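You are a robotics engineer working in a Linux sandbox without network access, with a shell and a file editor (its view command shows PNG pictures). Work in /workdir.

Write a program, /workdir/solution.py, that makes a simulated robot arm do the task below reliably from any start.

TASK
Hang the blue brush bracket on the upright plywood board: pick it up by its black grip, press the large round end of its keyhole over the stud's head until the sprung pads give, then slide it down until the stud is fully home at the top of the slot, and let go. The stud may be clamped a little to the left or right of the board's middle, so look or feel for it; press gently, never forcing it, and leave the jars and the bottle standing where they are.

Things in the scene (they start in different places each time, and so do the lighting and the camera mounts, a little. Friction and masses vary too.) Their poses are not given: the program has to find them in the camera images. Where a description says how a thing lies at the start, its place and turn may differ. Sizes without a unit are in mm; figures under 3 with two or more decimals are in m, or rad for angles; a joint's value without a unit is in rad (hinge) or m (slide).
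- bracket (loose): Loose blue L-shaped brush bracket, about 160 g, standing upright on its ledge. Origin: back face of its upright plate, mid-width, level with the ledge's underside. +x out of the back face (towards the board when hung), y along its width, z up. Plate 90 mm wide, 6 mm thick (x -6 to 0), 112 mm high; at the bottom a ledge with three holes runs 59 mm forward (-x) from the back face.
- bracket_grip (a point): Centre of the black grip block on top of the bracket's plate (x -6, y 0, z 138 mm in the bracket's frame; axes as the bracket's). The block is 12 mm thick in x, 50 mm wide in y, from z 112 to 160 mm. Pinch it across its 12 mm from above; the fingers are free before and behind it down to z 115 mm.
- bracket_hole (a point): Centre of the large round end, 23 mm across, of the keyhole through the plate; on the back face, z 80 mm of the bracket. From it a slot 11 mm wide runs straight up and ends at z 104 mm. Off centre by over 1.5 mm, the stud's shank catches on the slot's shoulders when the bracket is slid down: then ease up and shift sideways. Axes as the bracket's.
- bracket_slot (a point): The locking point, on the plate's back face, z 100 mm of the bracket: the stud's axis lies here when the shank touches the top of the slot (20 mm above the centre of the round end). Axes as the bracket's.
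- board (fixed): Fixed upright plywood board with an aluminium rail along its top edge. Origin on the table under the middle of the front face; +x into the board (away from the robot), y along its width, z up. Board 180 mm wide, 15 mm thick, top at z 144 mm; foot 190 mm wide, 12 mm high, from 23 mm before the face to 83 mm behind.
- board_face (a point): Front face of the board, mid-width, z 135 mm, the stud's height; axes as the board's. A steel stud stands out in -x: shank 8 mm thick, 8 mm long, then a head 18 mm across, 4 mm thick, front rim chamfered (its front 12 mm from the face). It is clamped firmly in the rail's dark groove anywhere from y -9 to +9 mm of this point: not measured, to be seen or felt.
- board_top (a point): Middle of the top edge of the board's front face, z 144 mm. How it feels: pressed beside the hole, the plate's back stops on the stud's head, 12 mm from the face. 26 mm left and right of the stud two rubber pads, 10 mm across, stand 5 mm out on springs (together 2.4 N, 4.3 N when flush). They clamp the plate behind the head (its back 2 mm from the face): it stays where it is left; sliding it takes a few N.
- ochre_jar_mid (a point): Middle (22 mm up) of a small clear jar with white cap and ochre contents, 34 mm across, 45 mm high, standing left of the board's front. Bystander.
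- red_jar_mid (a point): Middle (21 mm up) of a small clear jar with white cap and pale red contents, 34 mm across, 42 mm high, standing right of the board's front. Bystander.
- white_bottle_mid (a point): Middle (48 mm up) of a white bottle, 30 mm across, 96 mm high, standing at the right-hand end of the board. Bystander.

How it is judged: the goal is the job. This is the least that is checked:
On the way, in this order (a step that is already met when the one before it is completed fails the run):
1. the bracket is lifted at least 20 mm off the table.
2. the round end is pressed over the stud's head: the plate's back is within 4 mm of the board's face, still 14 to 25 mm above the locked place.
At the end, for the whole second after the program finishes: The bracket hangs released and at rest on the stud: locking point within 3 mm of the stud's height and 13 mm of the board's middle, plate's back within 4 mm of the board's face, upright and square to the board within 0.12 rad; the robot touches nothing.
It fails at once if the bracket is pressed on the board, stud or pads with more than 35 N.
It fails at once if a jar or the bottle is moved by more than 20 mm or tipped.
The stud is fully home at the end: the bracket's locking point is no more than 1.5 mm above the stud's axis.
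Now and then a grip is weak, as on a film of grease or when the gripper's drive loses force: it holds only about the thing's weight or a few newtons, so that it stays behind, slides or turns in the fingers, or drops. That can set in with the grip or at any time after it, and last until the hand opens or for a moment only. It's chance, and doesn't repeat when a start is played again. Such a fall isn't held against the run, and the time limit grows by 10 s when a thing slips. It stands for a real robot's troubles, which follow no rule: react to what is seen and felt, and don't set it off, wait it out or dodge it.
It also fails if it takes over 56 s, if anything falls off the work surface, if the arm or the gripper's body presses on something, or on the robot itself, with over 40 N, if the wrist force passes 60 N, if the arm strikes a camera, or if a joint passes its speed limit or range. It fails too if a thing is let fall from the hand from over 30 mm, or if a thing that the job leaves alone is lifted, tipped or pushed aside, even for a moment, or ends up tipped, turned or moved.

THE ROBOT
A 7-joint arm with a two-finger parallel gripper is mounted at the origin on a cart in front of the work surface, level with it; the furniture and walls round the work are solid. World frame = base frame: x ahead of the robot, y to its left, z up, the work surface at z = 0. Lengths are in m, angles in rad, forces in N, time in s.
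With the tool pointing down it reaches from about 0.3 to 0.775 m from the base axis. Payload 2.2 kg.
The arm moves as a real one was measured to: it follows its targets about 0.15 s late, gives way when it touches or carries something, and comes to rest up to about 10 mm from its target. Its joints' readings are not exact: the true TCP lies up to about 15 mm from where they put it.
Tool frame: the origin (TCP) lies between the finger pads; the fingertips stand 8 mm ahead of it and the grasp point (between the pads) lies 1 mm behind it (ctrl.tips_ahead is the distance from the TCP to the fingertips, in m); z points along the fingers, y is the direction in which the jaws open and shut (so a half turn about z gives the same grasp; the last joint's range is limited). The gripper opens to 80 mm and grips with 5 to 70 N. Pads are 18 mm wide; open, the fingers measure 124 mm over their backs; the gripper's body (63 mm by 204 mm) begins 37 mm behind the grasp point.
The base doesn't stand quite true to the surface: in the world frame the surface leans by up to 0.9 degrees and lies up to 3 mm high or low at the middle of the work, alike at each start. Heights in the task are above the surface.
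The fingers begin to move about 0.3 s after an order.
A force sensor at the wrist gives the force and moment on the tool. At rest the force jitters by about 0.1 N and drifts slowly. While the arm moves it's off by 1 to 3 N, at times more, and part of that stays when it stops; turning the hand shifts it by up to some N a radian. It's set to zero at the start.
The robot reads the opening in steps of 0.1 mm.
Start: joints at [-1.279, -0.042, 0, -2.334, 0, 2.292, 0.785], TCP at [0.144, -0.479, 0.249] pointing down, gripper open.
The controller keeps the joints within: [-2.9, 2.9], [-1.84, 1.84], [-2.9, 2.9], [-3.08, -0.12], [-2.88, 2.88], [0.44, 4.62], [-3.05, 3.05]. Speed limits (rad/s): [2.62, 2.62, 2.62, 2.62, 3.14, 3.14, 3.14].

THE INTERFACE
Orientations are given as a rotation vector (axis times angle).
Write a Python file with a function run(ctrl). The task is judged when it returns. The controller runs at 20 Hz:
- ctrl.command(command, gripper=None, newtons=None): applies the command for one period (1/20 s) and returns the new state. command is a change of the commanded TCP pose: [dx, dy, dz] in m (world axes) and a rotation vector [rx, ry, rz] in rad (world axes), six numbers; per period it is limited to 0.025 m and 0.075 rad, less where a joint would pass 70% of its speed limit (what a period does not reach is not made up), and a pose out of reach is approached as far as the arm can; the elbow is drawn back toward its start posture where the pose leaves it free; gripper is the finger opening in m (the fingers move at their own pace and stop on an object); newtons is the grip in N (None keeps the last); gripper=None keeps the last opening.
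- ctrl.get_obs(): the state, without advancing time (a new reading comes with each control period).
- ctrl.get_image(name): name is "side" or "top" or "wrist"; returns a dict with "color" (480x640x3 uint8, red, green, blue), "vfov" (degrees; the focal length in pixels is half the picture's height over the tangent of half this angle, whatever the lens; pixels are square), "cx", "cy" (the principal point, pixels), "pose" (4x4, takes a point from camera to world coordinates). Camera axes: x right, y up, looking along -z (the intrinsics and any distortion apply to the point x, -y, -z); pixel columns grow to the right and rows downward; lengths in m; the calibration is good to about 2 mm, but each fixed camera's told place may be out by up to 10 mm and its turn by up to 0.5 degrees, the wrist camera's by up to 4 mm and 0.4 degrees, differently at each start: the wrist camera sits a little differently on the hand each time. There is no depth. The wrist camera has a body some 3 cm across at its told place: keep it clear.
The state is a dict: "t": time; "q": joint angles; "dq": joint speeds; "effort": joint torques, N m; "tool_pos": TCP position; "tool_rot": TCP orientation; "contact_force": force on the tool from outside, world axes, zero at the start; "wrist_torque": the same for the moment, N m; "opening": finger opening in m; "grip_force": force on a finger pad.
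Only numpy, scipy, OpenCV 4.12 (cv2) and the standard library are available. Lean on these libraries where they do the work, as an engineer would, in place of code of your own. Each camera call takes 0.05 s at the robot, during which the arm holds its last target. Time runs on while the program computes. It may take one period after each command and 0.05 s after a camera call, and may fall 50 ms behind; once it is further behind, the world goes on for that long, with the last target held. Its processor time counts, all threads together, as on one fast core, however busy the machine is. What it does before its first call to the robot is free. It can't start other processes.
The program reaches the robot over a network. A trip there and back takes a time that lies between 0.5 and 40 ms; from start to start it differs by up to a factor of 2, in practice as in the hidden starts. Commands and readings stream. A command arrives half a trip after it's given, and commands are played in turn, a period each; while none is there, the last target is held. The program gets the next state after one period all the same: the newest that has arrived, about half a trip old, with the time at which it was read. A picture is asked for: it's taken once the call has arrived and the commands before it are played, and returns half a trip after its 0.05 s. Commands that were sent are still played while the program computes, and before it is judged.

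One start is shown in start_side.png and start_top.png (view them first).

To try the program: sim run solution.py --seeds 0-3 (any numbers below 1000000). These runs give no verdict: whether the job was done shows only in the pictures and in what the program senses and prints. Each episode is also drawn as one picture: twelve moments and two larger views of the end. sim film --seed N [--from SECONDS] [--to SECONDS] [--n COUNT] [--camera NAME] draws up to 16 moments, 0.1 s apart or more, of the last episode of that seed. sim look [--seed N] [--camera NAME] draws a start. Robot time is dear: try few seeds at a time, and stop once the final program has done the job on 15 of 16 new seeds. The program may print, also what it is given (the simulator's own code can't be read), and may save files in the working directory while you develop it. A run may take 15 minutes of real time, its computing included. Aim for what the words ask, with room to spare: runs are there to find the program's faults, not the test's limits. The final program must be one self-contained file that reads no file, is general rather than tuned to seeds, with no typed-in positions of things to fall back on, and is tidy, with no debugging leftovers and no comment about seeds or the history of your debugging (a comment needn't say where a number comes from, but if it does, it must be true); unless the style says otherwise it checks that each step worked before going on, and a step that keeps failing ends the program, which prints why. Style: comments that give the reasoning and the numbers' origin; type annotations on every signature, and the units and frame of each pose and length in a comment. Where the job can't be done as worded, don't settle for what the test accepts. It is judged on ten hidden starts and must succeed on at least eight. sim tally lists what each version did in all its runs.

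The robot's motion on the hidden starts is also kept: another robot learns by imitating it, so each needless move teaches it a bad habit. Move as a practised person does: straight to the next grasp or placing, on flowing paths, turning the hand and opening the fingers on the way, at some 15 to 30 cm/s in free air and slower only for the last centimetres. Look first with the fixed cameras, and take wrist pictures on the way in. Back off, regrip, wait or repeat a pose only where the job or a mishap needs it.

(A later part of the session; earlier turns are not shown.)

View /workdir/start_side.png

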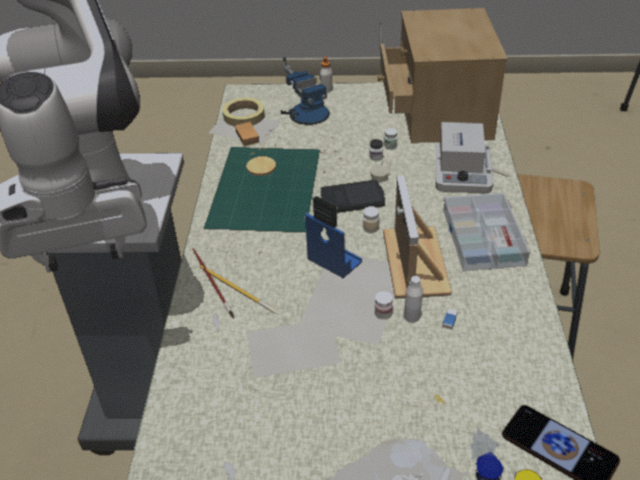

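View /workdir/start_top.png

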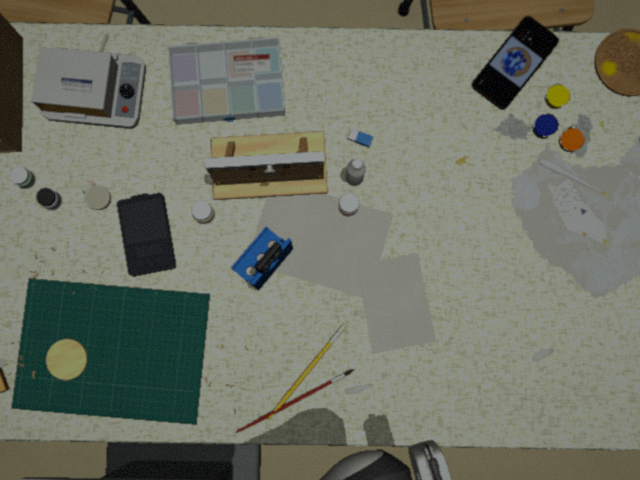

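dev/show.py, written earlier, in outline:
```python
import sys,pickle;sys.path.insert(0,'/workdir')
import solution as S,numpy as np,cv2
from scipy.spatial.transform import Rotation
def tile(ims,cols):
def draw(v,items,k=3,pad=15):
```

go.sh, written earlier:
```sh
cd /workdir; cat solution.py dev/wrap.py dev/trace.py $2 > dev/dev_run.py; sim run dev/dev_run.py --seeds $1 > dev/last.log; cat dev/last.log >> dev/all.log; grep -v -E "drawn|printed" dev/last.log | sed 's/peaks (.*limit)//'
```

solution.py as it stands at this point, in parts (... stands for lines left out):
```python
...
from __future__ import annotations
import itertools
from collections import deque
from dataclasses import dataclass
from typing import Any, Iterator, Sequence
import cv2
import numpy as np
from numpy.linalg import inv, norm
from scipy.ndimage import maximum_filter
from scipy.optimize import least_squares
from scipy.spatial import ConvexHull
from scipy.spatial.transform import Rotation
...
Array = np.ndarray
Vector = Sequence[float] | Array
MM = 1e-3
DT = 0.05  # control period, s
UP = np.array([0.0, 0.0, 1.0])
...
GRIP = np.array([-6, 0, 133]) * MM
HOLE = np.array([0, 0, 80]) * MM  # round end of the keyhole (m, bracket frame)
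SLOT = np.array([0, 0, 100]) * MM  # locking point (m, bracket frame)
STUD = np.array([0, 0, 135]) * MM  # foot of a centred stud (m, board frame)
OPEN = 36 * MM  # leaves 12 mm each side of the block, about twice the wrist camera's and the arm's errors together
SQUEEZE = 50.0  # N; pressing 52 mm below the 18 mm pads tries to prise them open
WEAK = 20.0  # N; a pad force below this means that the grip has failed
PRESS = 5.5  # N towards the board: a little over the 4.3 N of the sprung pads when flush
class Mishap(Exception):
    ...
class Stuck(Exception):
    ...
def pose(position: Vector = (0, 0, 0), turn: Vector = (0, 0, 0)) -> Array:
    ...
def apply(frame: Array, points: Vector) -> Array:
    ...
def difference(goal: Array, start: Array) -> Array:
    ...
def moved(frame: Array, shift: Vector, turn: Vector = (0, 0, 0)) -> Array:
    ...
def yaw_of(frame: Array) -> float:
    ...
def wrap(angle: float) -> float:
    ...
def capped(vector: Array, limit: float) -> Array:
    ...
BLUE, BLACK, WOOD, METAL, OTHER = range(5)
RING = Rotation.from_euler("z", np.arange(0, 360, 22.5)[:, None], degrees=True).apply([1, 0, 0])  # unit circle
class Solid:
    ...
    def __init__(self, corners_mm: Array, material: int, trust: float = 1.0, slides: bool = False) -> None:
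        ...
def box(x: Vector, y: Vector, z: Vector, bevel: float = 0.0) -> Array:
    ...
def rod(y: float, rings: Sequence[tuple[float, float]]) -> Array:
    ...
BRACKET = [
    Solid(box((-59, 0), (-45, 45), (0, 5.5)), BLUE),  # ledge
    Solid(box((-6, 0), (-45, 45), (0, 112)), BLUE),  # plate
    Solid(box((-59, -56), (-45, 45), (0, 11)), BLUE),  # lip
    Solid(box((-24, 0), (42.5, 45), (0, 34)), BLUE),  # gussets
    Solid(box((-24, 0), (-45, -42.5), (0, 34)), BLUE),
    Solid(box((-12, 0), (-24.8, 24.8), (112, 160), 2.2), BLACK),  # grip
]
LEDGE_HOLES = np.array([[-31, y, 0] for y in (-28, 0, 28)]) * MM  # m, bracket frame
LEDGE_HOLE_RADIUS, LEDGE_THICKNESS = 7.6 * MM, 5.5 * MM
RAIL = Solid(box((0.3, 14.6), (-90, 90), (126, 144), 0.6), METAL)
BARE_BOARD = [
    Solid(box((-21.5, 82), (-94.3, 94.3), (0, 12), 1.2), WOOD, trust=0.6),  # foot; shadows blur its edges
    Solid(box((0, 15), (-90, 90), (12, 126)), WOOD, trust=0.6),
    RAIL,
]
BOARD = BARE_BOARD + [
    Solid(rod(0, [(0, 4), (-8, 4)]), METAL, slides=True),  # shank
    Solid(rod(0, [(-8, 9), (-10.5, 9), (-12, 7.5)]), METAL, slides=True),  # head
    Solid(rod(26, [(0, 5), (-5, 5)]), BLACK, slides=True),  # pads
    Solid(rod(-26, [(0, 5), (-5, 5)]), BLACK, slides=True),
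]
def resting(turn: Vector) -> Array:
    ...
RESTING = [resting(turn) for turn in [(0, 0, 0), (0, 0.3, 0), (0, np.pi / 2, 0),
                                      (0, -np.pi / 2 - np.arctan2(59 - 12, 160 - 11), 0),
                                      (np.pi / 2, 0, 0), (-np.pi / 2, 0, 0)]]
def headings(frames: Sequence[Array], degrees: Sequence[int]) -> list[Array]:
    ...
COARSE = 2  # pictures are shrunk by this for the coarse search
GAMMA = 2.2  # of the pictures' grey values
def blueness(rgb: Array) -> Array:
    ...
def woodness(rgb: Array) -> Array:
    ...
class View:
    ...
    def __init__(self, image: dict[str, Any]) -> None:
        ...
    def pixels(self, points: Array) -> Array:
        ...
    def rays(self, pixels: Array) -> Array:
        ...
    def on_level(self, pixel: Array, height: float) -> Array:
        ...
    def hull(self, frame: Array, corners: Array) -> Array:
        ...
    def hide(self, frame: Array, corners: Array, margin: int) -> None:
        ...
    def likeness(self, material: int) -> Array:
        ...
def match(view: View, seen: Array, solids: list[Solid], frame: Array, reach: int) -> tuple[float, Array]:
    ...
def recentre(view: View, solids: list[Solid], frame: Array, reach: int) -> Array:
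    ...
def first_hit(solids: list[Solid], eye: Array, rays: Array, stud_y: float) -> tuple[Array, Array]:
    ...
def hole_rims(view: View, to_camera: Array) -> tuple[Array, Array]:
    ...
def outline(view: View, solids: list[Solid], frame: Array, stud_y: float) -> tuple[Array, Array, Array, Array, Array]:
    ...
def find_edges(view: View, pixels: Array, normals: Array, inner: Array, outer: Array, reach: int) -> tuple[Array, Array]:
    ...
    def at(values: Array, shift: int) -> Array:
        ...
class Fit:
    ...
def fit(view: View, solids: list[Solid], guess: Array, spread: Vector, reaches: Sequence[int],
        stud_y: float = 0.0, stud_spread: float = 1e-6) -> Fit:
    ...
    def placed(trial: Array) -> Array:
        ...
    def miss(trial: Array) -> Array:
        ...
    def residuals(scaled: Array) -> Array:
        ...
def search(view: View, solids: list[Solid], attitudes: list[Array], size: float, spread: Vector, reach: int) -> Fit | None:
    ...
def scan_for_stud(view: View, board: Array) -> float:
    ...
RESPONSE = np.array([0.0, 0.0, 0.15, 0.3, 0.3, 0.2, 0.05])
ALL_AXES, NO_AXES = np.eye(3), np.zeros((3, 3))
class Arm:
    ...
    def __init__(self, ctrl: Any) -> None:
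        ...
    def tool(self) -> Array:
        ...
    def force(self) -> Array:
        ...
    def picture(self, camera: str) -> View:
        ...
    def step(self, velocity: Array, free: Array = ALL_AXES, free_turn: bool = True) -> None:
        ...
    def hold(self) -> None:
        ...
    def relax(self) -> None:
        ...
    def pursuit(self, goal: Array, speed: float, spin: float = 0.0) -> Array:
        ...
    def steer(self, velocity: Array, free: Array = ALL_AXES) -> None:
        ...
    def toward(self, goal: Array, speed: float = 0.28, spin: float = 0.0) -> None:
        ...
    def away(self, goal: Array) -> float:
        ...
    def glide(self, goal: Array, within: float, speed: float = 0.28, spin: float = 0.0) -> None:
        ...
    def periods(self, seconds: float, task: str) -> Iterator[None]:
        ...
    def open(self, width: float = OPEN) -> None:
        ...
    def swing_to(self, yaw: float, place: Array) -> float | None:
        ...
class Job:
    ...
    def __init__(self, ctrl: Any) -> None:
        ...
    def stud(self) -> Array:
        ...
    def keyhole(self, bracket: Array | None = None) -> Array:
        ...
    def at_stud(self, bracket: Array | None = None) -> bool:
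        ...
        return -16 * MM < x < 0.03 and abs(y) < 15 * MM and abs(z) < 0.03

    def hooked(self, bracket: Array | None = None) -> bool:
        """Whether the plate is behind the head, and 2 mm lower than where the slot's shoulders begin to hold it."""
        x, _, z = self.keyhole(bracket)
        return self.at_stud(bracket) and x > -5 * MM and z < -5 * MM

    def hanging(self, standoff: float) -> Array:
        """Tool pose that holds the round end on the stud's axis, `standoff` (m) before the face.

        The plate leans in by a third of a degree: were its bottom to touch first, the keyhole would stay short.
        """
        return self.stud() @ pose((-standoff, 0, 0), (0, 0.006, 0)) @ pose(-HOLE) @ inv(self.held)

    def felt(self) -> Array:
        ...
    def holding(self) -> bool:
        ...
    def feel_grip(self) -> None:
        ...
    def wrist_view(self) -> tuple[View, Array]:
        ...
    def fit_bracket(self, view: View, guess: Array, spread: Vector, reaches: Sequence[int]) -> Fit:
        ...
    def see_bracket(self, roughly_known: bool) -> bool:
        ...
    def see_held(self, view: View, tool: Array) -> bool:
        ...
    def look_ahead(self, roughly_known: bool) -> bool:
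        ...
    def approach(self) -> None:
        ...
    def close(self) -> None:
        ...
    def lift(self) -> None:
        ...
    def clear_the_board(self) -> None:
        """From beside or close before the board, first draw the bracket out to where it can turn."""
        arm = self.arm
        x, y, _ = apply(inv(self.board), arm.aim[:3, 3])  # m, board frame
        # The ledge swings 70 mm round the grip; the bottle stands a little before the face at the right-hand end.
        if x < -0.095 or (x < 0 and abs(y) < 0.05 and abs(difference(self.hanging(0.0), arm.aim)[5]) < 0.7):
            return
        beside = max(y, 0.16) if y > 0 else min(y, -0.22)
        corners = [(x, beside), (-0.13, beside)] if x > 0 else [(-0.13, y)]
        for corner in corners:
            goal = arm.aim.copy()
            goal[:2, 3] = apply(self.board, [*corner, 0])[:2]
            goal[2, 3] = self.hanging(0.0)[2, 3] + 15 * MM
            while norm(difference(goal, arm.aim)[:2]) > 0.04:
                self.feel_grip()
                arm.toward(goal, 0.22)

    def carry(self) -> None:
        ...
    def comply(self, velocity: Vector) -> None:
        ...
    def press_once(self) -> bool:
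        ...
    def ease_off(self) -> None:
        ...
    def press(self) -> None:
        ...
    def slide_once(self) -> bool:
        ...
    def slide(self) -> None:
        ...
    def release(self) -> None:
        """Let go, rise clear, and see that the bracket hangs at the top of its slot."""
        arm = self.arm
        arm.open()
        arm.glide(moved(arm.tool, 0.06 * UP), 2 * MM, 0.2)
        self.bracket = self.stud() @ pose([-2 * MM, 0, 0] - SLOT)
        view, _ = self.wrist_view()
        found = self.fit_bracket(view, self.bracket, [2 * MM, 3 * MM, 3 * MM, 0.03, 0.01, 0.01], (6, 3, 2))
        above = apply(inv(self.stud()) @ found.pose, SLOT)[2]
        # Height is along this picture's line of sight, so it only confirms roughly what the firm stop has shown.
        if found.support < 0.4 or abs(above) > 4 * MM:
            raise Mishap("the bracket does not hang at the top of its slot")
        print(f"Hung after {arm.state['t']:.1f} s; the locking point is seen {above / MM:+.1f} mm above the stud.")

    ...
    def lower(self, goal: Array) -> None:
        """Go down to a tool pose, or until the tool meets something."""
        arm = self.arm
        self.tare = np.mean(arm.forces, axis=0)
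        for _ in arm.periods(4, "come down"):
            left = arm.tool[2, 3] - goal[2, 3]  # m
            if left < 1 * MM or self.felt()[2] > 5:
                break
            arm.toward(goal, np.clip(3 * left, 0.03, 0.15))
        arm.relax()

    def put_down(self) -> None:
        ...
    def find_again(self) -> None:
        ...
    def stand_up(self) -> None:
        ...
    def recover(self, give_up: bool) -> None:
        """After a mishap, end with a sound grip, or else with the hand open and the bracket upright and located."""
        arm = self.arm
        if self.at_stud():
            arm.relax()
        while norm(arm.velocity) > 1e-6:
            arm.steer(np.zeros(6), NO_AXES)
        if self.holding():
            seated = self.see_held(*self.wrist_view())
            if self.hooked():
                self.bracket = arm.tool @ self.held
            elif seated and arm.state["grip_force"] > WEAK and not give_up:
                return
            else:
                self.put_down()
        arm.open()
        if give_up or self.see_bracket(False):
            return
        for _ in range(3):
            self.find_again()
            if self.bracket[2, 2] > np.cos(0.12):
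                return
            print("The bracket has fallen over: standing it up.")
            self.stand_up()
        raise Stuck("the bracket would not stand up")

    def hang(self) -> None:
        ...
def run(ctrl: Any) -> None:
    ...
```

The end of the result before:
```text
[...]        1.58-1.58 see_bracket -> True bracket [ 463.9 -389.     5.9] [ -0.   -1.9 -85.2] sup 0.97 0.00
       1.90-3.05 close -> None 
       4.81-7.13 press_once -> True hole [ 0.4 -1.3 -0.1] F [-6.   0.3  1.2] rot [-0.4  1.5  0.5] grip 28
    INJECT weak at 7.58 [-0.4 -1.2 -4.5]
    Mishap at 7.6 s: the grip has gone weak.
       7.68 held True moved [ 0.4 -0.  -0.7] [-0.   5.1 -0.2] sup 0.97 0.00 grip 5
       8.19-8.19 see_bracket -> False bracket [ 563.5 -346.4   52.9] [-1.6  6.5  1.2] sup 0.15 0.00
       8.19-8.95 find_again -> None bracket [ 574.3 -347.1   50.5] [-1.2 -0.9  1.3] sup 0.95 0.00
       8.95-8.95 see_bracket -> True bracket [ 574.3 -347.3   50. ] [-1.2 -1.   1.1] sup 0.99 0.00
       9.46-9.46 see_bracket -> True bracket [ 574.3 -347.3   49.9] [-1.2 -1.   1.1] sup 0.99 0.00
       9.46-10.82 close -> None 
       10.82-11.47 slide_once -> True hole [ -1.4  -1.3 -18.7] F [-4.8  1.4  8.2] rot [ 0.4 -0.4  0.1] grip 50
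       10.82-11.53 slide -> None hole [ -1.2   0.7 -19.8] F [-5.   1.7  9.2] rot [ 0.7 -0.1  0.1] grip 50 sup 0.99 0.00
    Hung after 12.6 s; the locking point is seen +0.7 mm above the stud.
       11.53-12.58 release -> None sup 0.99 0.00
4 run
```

```bash
cd /workdir && python3 - <<'EOF'
s=open('solution.py').read()
def rep(a,b):
    global s
    assert s.count(a)==1,(s.count(a),a)
    s=s.replace(a,b)
rep('''            if self.hooked():
                self.bracket = arm.tool @ self.held
''','''            if self.hooked():
                self.bracket = self.hung(self.keyhole()[2])
''')
rep('''        self.bracket = self.stud() @ pose([-2 * MM, 0, 0] - SLOT)
''','''        self.bracket = self.hung((HOLE - SLOT)[2])
''')
rep('''    def hanging(self, standoff''','''    def hung(self, height: float) -> Array:
        """Pose in which the pads clamp the free bracket, with the round end `height` (m) above the stud."""
        return self.stud() @ pose([-2 * MM, 0, height] - HOLE)

    def hanging(self, standoff''')
s=s.replace('self.hanging(','self.lined_up(').replace('def hanging(','def lined_up(')
open('solution.py','w').write(s)
EOF
bash dev/go.sh 20,21,23,24 dev/hook_drop.py | grep -v look_ahead
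```

```text
seed 20: ran (8.57 s, 0.21 s of it while the program computed)
  : {'wrist_N': 4.43, 'joint_speed': 0.51}
    REC r307b49
       1.07-1.07 see_bracket -> True bracket [ 385.4 -348.9    8.2] [  1.    0.2 171.2] sup 0.84 0.00
       1.48-1.48 see_bracket -> True bracket [ 387.2 -349.6    8.7] [  1.3   0.3 171.2] sup 0.93 0.00
    INJECT drop after 1.22
       1.73-2.83 close -> None 
    Mishap at 4.1 s: the grip has gone weak.
       4.40 held False moved [ -0.4  -0.2 -11.5] [-0.2 -0.2  0.2] sup 0.96 0.00 grip 0
       4.40-5.57 put_down -> None 
       6.02-6.02 see_bracket -> False bracket [ 479.9 -287.4    8.7] [  -0.    -0.  -135.6] sup 0.02 0.00
       6.02-6.98 find_again -> None bracket [ 490.  -359.6   53.8] [ -88.6   -1.  -127.6] sup 0.98 0.00
    The bracket has fallen over: standing it up.
    Giving up: the bracket has fallen where the hand cannot get at it.
seed 21: ran (16.72 s, 0.31 s of it while the program computed)
  : {'wrist_N': 19.82, 'joint_speed': 0.43}
    REC r79e5d1
       1.42-1.42 see_bracket -> True bracket [ 408.3 -260.     6. ] [   0.9   -1.3 -130.8] sup 0.87 0.00
       1.68-1.68 see_bracket -> True bracket [ 409.6 -259.9    7.3] [   0.9   -1.3 -130.9] sup 0.88 0.00
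    INJECT drop after 2.30
       1.98-3.13 close -> None 
    Mishap at 5.5 s: the grip has gone weak.
       5.61-6.28 put_down -> None 
       6.72-6.72 see_bracket -> False bracket [ 579.  -244.6    7.7] [ -1.3  -1.7 -17.7] sup 0.03 0.00
       6.72-7.59 find_again -> None bracket [ 561.5 -216.2    8.2] [ -0.9  -1.7 -45.8] sup 0.99 0.00
       7.59-7.59 see_bracket -> True bracket [ 561.5 -216.2    8.3] [ -0.9  -1.7 -45.7] sup 0.98 0.00
       8.48-8.48 see_bracket -> True bracket [ 562.  -215.9    8.4] [ -0.9  -1.8 -45.6] sup 0.97 0.00
       8.74-9.84 close -> None 
       10.90-13.28 press_once -> True hole [0.3 0.2 0.1] F [-6.1 -0.4  1.4] rot [0.5 1.2 0.1] grip 50
       13.28-14.23 slide_once -> True hole [ -0.5   0.7 -20.4] F [-9.8  0.7 10.4] rot [0.9 0.8 0. ] grip 50
       13.28-14.28 slide -> None hole [ -0.9   0.7 -20.5] F [-10.3   1.1  11.5] rot [1.  1.2 0.1] grip 50 sup 1.00 0.00
    Hung after 15.3 s; the locking point is seen -0.1 mm above the stud.
       14.28-15.35 release -> None sup 0.96 0.00
seed 23: ran (17.59 s, 0.2 s of it while the program computed)
  : {'wrist_N': 13.92, 'joint_speed': 0.45}
    REC rfcb82c
       1.43-1.43 see_bracket -> True bracket [ 438.8 -295.5    9.3] [  0.8   1.5 107.4] sup 0.96 0.00
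       1.74-1.74 see_bracket -> True bracket [ 440.3 -296.    10.1] [  0.8   1.7 107.5] sup 0.98 0.00
       2.01-3.16 close -> None 
    INJECT drop after 2.16
    Mishap at 5.4 s: the grip has gone weak.
       5.58-7.18 put_down -> None 
       7.63-7.63 see_bracket -> False bracket [ 544.9 -302.3   10.1] [-0.  -0.  -8.6] sup 0.05 0.00
       7.63-8.65 find_again -> None bracket [ 497.7 -310.2   11.5] [-1.2 -0.2 -9.4] sup 0.87 0.00
       8.65-8.65 see_bracket -> True bracket [ 497.7 -310.2   11.5] [-1.2 -0.2 -9.5] sup 0.86 0.00
       9.38-9.38 see_bracket -> True bracket [ 497.9 -309.4   11.1] [-1.  -0.3 -9.3] sup 0.86 0.00
       9.60-10.80 close -> None 
       11.72-14.16 press_once -> True hole [0.4 0.3 0.2] F [-6.1  0.5  1.4] rot [ 0.6  1.1 -0.2] grip 50
       14.16-15.11 slide_once -> True hole [ -0.   -0.1 -20.7] F [-7.8  0.2 10.7] rot [ 0.5  0.9 -0.3] grip 50
       14.16-15.16 slide -> None hole [ -0.3  -0.2 -20.7] F [-9.7  0.9 10.8] rot [ 0.7  1.1 -0.2] grip 50 sup 0.99 0.00
    Hung after 16.2 s; the locking point is seen -0.5 mm above the stud.
       15.16-16.23 release -> None sup 0.85 0.00
seed 24: ran (13.26 s, 0.07 s of it while the program computed)
  : {'wrist_N': 11.02, 'joint_speed': 0.43}
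    REC r1223da
       1.34-1.34 see_bracket -> True bracket [ 437.4 -307.3    3.9] [   0.4   -1.5 -106. ] sup 0.78 0.00
       1.76-1.76 see_bracket -> True bracket [ 439.2 -307.3    5.8] [   0.5   -1.3 -106.1] sup 0.94 0.00
    INJECT drop after 1.00
       2.08-3.23 close -> None 
    Mishap at 3.4 s: the grip has gone weak.
       3.52 held True moved [-1.3 -0.4 -5.4] [-0.5  0.2  0.2] sup 0.97 0.00 grip 11
       3.52-4.49 put_down -> None 
       4.99-4.99 see_bracket -> True bracket [ 440.3 -307.4    5.3] [   0.7   -1.2 -106.4] sup 0.91 0.00
       4.99-5.71 close -> None 
       7.72-9.84 press_once -> True hole [-0.3 -1.2 -0.2] F [-6.   0.6  1.2] rot [-0.4  1.4  1. ] grip 50
       9.84-10.79 slide_once -> True hole [ -0.1   0.  -20.5] F [-8.4  1.1  8.7] rot [-0.2  0.8  0.3] grip 50
       9.84-10.84 slide -> None hole [ -0.3   0.2 -20.5] F [-7.8  1.   9.2] rot [-0.1  1.   0.2] grip 50 sup 0.99 0.00
    Hung after 11.9 s; the locking point is seen +0.0 mm above the stud.
       10.84-11.90 release -> None sup 0.97 0.00
4 run
```

```bash
cd /workdir && sim film --seed 20 --from 3.8 --to 8.5 --n 6 --camera top; python3 -c "
import sys;sys.path.insert(0,'dev')
from show import *
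R=load('r307b49')
cv2.imwrite('m.png',R['img'][-1][1]['color'][...,::-1])
print([f[-1]['pose'][:3,3] for f in R['fit'] if f[3]=='board'])
"
```

View /workdir/m.png

```text
picture: /workdir/pics/part_3_20.png
[array([ 0.59, -0.29, -0.  ])]
```

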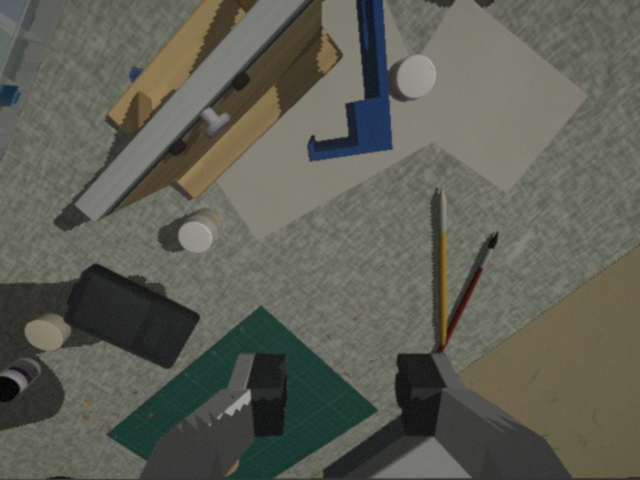

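```bash
cd /workdir && python3 - <<'EOF'
s=open('solution.py').read()
def rep(a,b):
    global s
    assert s.count(a)==1,(s.count(a),a)
    s=s.replace(a,b)
rep('''        """Go down to a tool pose, or until the tool meets something."""
        arm = self.arm
''','''        """Go down to a tool pose, or until the tool meets something or loses its load."""
        arm, loaded = self.arm, self.holding()
''')
rep('''            if left < 1 * MM or self.felt()[2] > 5:
''','''            if left < 1 * MM or self.felt()[2] > 5 or self.holding() != loaded:
''')
open('solution.py','w').write(s)
EOF
cat > dev/hook_off.py <<'EOF'

_la=Job.look_ahead
_E=np.array(__OFF__)*1e-3
def _look(s,r):
    if hasattr(s,'_b'): s.board=s._b
    ok=_la(s,r);s._b=s.board;s.board=s.board@pose(_E);return ok
Job.look_ahead=_look
EOF
sed 's/__OFF__/[0,2.3,0]/' dev/hook_off.py > dev/h.py; bash dev/go.sh 40-41 dev/h.py | grep -v -E "look_ahead|see_br"; sed 's/__OFF__/[0,-4,0]/' dev/hook_off.py > dev/h.py; bash dev/go.sh 42 dev/h.py | grep -v -E "look_ahead|see_br"
```

```text
seed 40: ran (11.11 s, 0.07 s of it while the program computed)
  : {'wrist_N': 15.0, 'joint_speed': 0.43}
    REC rfaaae7
       2.02-3.17 close -> None 
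       5.58-7.73 press_once -> True hole [-0.3 -0.2 -0.3] F [-5.9  0.7  1.6] rot [0.2 1.2 0.2] grip 50
       7.73-8.63 slide_once -> True hole [ -0.9  -0.7 -19.8] F [-9.9  0.7  9.9] rot [-0.   1.3  0.1] grip 50
       7.73-8.68 slide -> None hole [ -1.1  -0.7 -20.1] F [-10.7   1.3  12.1] rot [0.1 1.6 0.1] grip 50 sup 0.97 0.00
    Hung after 9.7 s; the locking point is seen -0.2 mm above the stud.
       8.68-9.74 release -> None sup 0.83 0.00
seed 41: ran (11.4 s, 0.07 s of it while the program computed)
  : {'wrist_N': 13.62, 'joint_speed': 0.44}
    REC r39d1bf
       2.30-3.40 close -> None 
       5.76-7.98 press_once -> True hole [ 0.5 -0.1 -0.1] F [-6.1  0.2  1.8] rot [ 0.4  1.  -0.2] grip 50
       7.98-8.93 slide_once -> True hole [ -0.   -1.2 -20.7] F [-10.    2.6  11. ] rot [ 0.4  1.3 -0.3] grip 50
       7.98-8.98 slide -> None hole [ -0.3  -1.3 -20.2] F [-9.2  2.1 10.9] rot [ 0.4  1.6 -0.2] grip 50 sup 0.93 0.00
    Hung after 10.0 s; the locking point is seen +0.1 mm above the stud.
       8.98-10.04 release -> None sup 0.90 0.00
2 run
seed 42: ran (13.52 s)
  : {'wrist_N': 11.83, 'joint_speed': 0.58}
    REC rf2bacc
       2.05-3.20 close -> None 
    Mishap at 3.4 s: the grip has gone weak.
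       3.50 held True moved [ 2.5  2.1 -3.9] [0.5 0.6 0.2] sup 0.97 0.00 grip 11
       3.50-5.47 put_down -> None 
       5.92-6.63 close -> None 
       7.60-10.05 press_once -> True hole [-0.   1.6 -0.5] F [-6.1  3.1  1.1] rot [0.2 1.3 0.9] grip 50
       10.05-11.05 slide_once -> True hole [ -0.3   3.7 -21.9] F [-5.7  0.9  8.1] rot [0.  0.9 0.8] grip 50
       10.05-11.10 slide -> None hole [ -0.3   3.3 -21.5] F [-7.5  1.7  9.5] rot [0.1 1.  0.4] grip 50 sup 0.99 0.00
    Hung after 12.2 s; the locking point is seen -0.6 mm above the stud.
       11.10-12.17 release -> None sup 0.93 0.00
1 run
```

```bash
cd /workdir && sed 's/__OFF__/[0,5.5,0]/' dev/hook_off.py > dev/h.py; bash dev/go.sh 43 dev/h.py | grep -v -E "look_ahead|see_br"; sed 's/__OFF__/[0,0,5]/' dev/hook_off.py > dev/h.py; bash dev/go.sh 45 dev/h.py | grep -v -E "look_ahead|see_br"; bash dev/go.sh 25-27 dev/hook_drop.py | grep -v look_ahead
```

```text
seed 43: ran (17.47 s, 0.06 s of it while the program computed)
  : {'wrist_N': 10.86, 'joint_speed': 0.51}
    REC r83a35f
       1.90-3.00 close -> None 
       4.17-6.16 press_once -> False hole [-11.4  -0.3  -0.5] F [-6.   0.4  0.8] rot [ 0.1  1.4 -0.1] grip 50
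    The plate stopped on the stud's head: easing off.
       6.86-8.47 press_once -> False hole [-10.6  -0.9  -0.7] F [-5.5  1.   0.7] rot [-0.2 -0.1  0.1] grip 50
    The plate stopped on the stud's head: easing off.
       9.22-11.03 press_once -> False hole [-10.7  -0.4  -0.3] F [-6.1 -0.4  1.5] rot [0.2 0.8 0.1] grip 50
    The plate stopped on the stud's head: easing off.
       11.78-13.93 press_once -> True hole [ 0.9 -2.2  0.1] F [-6.6 -2.2  1. ] rot [-0.3 -0.2  0.5] grip 50
       13.93-14.98 slide_once -> True hole [  0.1  -3.  -19.5] F [-7.  -0.4  8.7] rot [0.2 1.1 0.4] grip 50
       13.93-15.03 slide -> None hole [ -0.2  -2.8 -19.8] F [-7.2 -0.2  9.9] rot [0.3 1.4 0.1] grip 50 sup 0.96 0.00
    Hung after 16.1 s; the locking point is seen +1.8 mm above the stud.
       15.03-16.10 release -> None sup 0.80 0.00
1 run
seed 45: ran (51.73 s)
  : {'wrist_N': 14.53, 'joint_speed': 0.58}
    REC r5a7ca6
       2.00-3.15 close -> None 
       6.57-8.41 press_once -> False hole [-10.1  -0.8  -0.6] F [-5.5  0.3  0.9] rot [-0.2  1.4  0.4] grip 50
    The plate stopped on the stud's head: easing off.
       9.06-11.17 press_once -> True hole [ 0.8 -0.6 -2.3] F [-6.   0.8  0. ] rot [-0.2 -0.1  0.4] grip 50
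       11.17-12.32 slide_once -> True hole [ -0.1   1.  -25.8] F [-9.6  2.8  9.2] rot [ 0.5  1.2 -0. ] grip 50
    The shank caught on a shoulder of the slot: easing up.
       13.12-13.43 slide_once -> True hole [ -1.2   1.4 -25.8] F [-4.9  0.2  8.6] rot [ 0.8  1.1 -0.3] grip 50
    The shank caught on a shoulder of the slot: easing up.
       14.23-14.68 slide_once -> True hole [ -1.2   0.8 -25.7] F [-4.2  3.1  7.8] rot [ 0.6  0.8 -0.4] grip 50
    The shank caught on a shoulder of the slot: easing up.
       15.49-15.89 slide_once -> True hole [ -1.    1.8 -25.8] F [-4.1 -4.1  8.2] rot [ 0.6  0.9 -0.2] grip 50
    The shank caught on a shoulder of the slot: easing up.
       16.70-17.20 slide_once -> True hole [ -2.2  -1.2 -25.6] F [-3.5  3.1  8.7] rot [ 0.2  0.8 -0.5] grip 50
    The shank caught on a shoulder of the slot: easing up.
    Mishap at 18.0 s: the shank would not enter the slot.
       18.57-19.28 close -> None 
       19.28-19.73 slide_once -> True hole [ -1.8  -0.7 -25.9] F [-5.1 -0.   8.9] rot [ 0.8 -0.4  0.1] grip 50
    The shank caught on a shoulder of the slot: easing up.
       20.55-21.05 slide_once -> True hole [ -2.   -0.3 -25.7] F [-4.  -2.2  7.7] rot [ 0.7 -0.1  0.1] grip 50
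    The shank caught on a shoulder of the slot: easing up.
       21.87-22.37 slide_once -> True hole [ -1.8  -1.  -26. ] F [-5.6  2.7  7.6] rot [ 0.6 -0.1  0. ] grip 50
    The shank caught on a shoulder of the slot: easing up.
       23.18-23.58 slide_once -> True hole [ -1.9  -0.2 -26.1] F [-5.4 -4.3  8.3] rot [0.9 0.  0.1] grip 50
    The shank caught on a shoulder of the slot: easing up.
       24.40-24.90 slide_once -> True hole [ -2.   -1.6 -26. ] F [-4.8  5.1  7.6] rot [ 0.6 -0.  -0. ] grip 50
    The shank caught on a shoulder of the slot: easing up.
    Mishap at 25.7 s: the shank would not enter the slot.
       26.28-27.00 close -> None 
       27.00-27.45 slide_once -> True hole [ -1.9  -0.6 -25.6] F [-2.7 -0.2  7.8] rot [ 0.9 -0.2  0.1] grip 50
    The shank caught on a shoulder of the slot: easing up.
       28.26-28.86 slide_once -> True hole [ -1.8  -0.5 -25.7] F [-4.4 -2.1  8.6] rot [1. 0. 0.] grip 50
    The shank caught on a shoulder of the slot: easing up.
       29.67-30.22 slide_once -> True hole [ -1.9  -0.9 -25.6] F [-5.2  2.7  8.5] rot [ 0.9  0.1 -0. ] grip 50
    The shank caught on a shoulder of the slot: easing up.
       31.02-31.43 slide_once -> True hole [ -1.8  -0.3 -26.2] F [-4.7 -4.1  7.5] rot [1.1 0.2 0.1] grip 50
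    The shank caught on a shoulder of the slot: easing up.
       32.23-32.73 slide_once -> True hole [ -1.9  -1.6 -26.1] F [-5.5  5.4  8. ] rot [ 0.8  0.1 -0. ] grip 50
    The shank caught on a shoulder of the slot: easing up.
    Mishap at 33.5 s: the shank would not enter the slot.
       34.10-34.81 close -> None 
       34.81-35.31 slide_once -> True hole [ -1.8  -0.6 -25.8] F [-2.1 -0.5  8.6] rot [ 1.2 -0.1  0.1] grip 50
    The shank caught on a shoulder of the slot: easing up.
       36.12-36.72 slide_once -> True hole [ -1.8  -0.3 -25.8] F [-4.7 -1.9  8.5] rot [1.3 0.1 0. ] grip 50
    The shank caught on a shoulder of the slot: easing up.
       37.53-38.08 slide_once -> True hole [ -1.9  -0.9 -25.8] F [-4.5  2.1  7.8] rot [ 1.3  0.2 -0. ] grip 50
    The shank caught on a shoulder of the slot: easing up.
       38.90-39.55 slide_once -> True hole [ -1.8   0.1 -26.4] F [-3.9 -5.4  8.7] rot [1.5 0.2 0.1] grip 50
    The shank caught on a shoulder of the slot: easing up.
       40.37-40.92 slide_once -> True hole [ -1.8  -1.4 -25.9] F [-5.9  5.5  8.7] rot [ 1.1  0.3 -0.1] grip 50
    The shank caught on a shoulder of the slot: easing up.
    Mishap at 41.7 s: the shank would not enter the slot.
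       42.30-43.02 close -> None 
       43.02-43.52 slide_once -> True hole [ -1.9  -0.5 -26. ] F [-2.3 -0.6  8.2] rot [ 1.6 -0.   0.1] grip 50
    The shank caught on a shoulder of the slot: easing up.
       44.33-44.88 slide_once -> True hole [ -1.8  -0.6 -25.9] F [-5.4  1.4  7.7] rot [1.7 0.1 0. ] grip 50
    The shank caught on a shoulder of the slot: easing up.
       45.69-46.34 slide_once -> True hole [ -2.1  -0.1 -26.1] F [-3.2 -4.5  8.2] rot [1.7 0.3 0.1] grip 50
    The shank caught on a shoulder of the slot: easing up.
       47.15-47.70 slide_once -> True hole [ -1.8  -1.  -26. ] F [-5.6  4.3  8.4] rot [ 1.6  0.2 -0.1] grip 50
    The shank caught on a shoulder of the slot: easing up.
       48.51-49.06 slide_once -> True hole [ -1.6   1.  -26.1] F [-4.2 -5.8  7.9] rot [1.9 0.3 0.1] grip 50
    The shank caught on a shoulder of the slot: easing up.
    Mishap at 49.9 s: the shank would not enter the slot.
    Giving up: the shank would not enter the slot.
1 run
seed 25: ran (7.34 s, 0.27 s of it while the program computed)
  : {'wrist_N': 3.05, 'joint_speed': 0.18}
    REC r87dfc3
       1.32-1.32 see_bracket -> True bracket [ 455.4 -267.7    6.9] [-1.2  0.4 36.6] sup 0.99 0.00
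       1.77-1.77 see_bracket -> True bracket [ 457.2 -268.5    7.5] [-1.3  0.5 36.5] sup 0.94 0.00
    INJECT drop after 0.25
       2.08-3.23 close -> None 
    Mishap at 3.5 s: the grip has gone weak.
       3.68-4.29 put_down -> None 
       4.74-4.74 see_bracket -> False bracket [ 457.2 -268.5    7.5] [-1.3  0.5 36.5] sup 0.04 0.00
       4.74-5.65 find_again -> None bracket [ 438.8 -258.8    7.3] [-8.7 85.6 19.2] sup 0.97 0.00
    The bracket has fallen over: standing it up.
    Giving up: the bracket has fallen where the hand cannot get at it.
seed 26: ran (21.48 s, 0.46 s of it while the program computed)
  : {'wrist_N': 27.6, 'joint_speed': 0.48}
    REC r0cdf74
       1.32-1.32 see_bracket -> True bracket [ 449.5 -307.1    5.5] [-0.4 -0.9 -6.6] sup 0.82 0.00
       1.73-1.73 see_bracket -> True bracket [ 449.4 -309.5    8. ] [-0.7 -0.9 -6.7] sup 0.80 0.00
    INJECT drop after 1.98
       2.00-3.15 close -> None 
    Mishap at 5.2 s: the grip has gone weak.
       5.23-5.94 put_down -> None 
       6.44-6.44 see_bracket -> False bracket [ 501.1 -313.3    9.3] [-1.7 -0.   1.4] sup 0.03 0.00
       6.44-7.15 find_again -> None bracket [ 515.7 -304.     9.7] [-1.2 -0.3 -0.5] sup 0.91 0.00
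       7.15-7.15 see_bracket -> True bracket [ 515.7 -304.     9.6] [-1.3 -0.3 -0.5] sup 0.91 0.00
       7.67-7.67 see_bracket -> True bracket [ 515.7 -303.9    9.5] [-1.3 -0.3 -0.5] sup 0.92 0.00
       7.67-9.28 close -> None 
       9.73 held False moved [-0.  0.  0.] [ 0. -0.  0.] sup 0.49 0.00 grip 49
    Mishap at 9.7 s: the bracket has not come up with the fingers.
       9.99 held True moved [1.6 3.9 3.6] [-0.9 -3.1  0.1] sup 0.50 0.00 grip 49
       9.99 held False moved [ 7.6 -1.  -5.2] [0.8 3.9 0.2] sup 0.40 0.00 grip 49
    Mishap at 10.0 s: the bracket has not come up with the fingers.
       9.99 held False moved [ 0. -0. -0.] [-0.   0.  -0.1] sup 0.95 0.00 grip 49
       9.99-11.94 put_down -> None 
       12.39-12.39 see_bracket -> True bracket [ 519.1 -303.8    8.7] [-1.2 -0.5 -0.8] sup 0.95 0.00
       12.39-13.10 close -> None 
       13.55 held False moved [ 8.6 -0.   0. ] [ 0.2  1.1 -0. ] sup 0.47 0.00 grip 48
    Mishap at 13.6 s: the bracket has not come up with the fingers.
       13.76 held False moved [ 1.   0.3 -1.1] [-0.1 -2.2  0. ] sup 0.98 0.00 grip 50
       13.76-15.82 put_down -> None 
       16.27-16.27 see_bracket -> True bracket [ 520.6 -304.3    9.3] [-1.2 -0.5 -0.5] sup 0.95 0.00
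       16.27-16.99 close -> None 
       17.44 held False moved [ 7.6  0.  -0.9] [0.2 1.4 0.1] sup 0.91 0.00 grip 49
    Mishap at 17.4 s: the bracket has not come up with the fingers.
       17.66 held False moved [ 0.4 -0.  -0.2] [-0.2 -1.1  0.2] sup 0.97 0.00 grip 49
       17.66-19.73 put_down -> None 
    Giving up: the bracket has not come up with the fingers.
seed 27: ran (22.36 s, 0.33 s of it while the program computed)
  : {'wrist_N': 23.5, 'joint_speed': 0.52}
    REC rc2ccf0
       1.47-1.47 see_bracket -> True bracket [ 477.8 -302.6    5.1] [   1.1   -1.3 -132.2] sup 0.85 0.00
       1.78-1.78 see_bracket -> True bracket [ 479.  -302.9    6. ] [   1.1   -1.4 -132.2] sup 0.89 0.00
    INJECT drop after 0.66
       2.10-3.25 close -> None 
    Mishap at 3.9 s: the grip has gone weak.
       4.07-4.73 put_down -> None 
       5.18-5.18 see_bracket -> False bracket [ 479.  -302.9    6. ] [   1.1   -1.4 -132.2] sup 0.03 0.00
       5.18-6.09 find_again -> None bracket [ 513.4 -331.     7.6] [ 69.7  88.6 -73.8] sup 0.95 0.00
    The bracket has fallen over: standing it up.
       6.09-12.75 stand_up -> None 
       12.75-13.65 find_again -> None bracket [ 528.9 -331.6    7.7] [ 69.5  88.4 -60.4] sup 0.99 0.00
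    The bracket has fallen over: standing it up.
       13.65-19.93 stand_up -> None 
       19.93-20.83 find_again -> None bracket [ 527.8 -309.9    6.3] [ 53.2  88.4 -69.4] sup 0.99 0.00
    The bracket has fallen over: standing it up.
    Giving up: the bracket has fallen where the hand cannot get at it.
3 run
```

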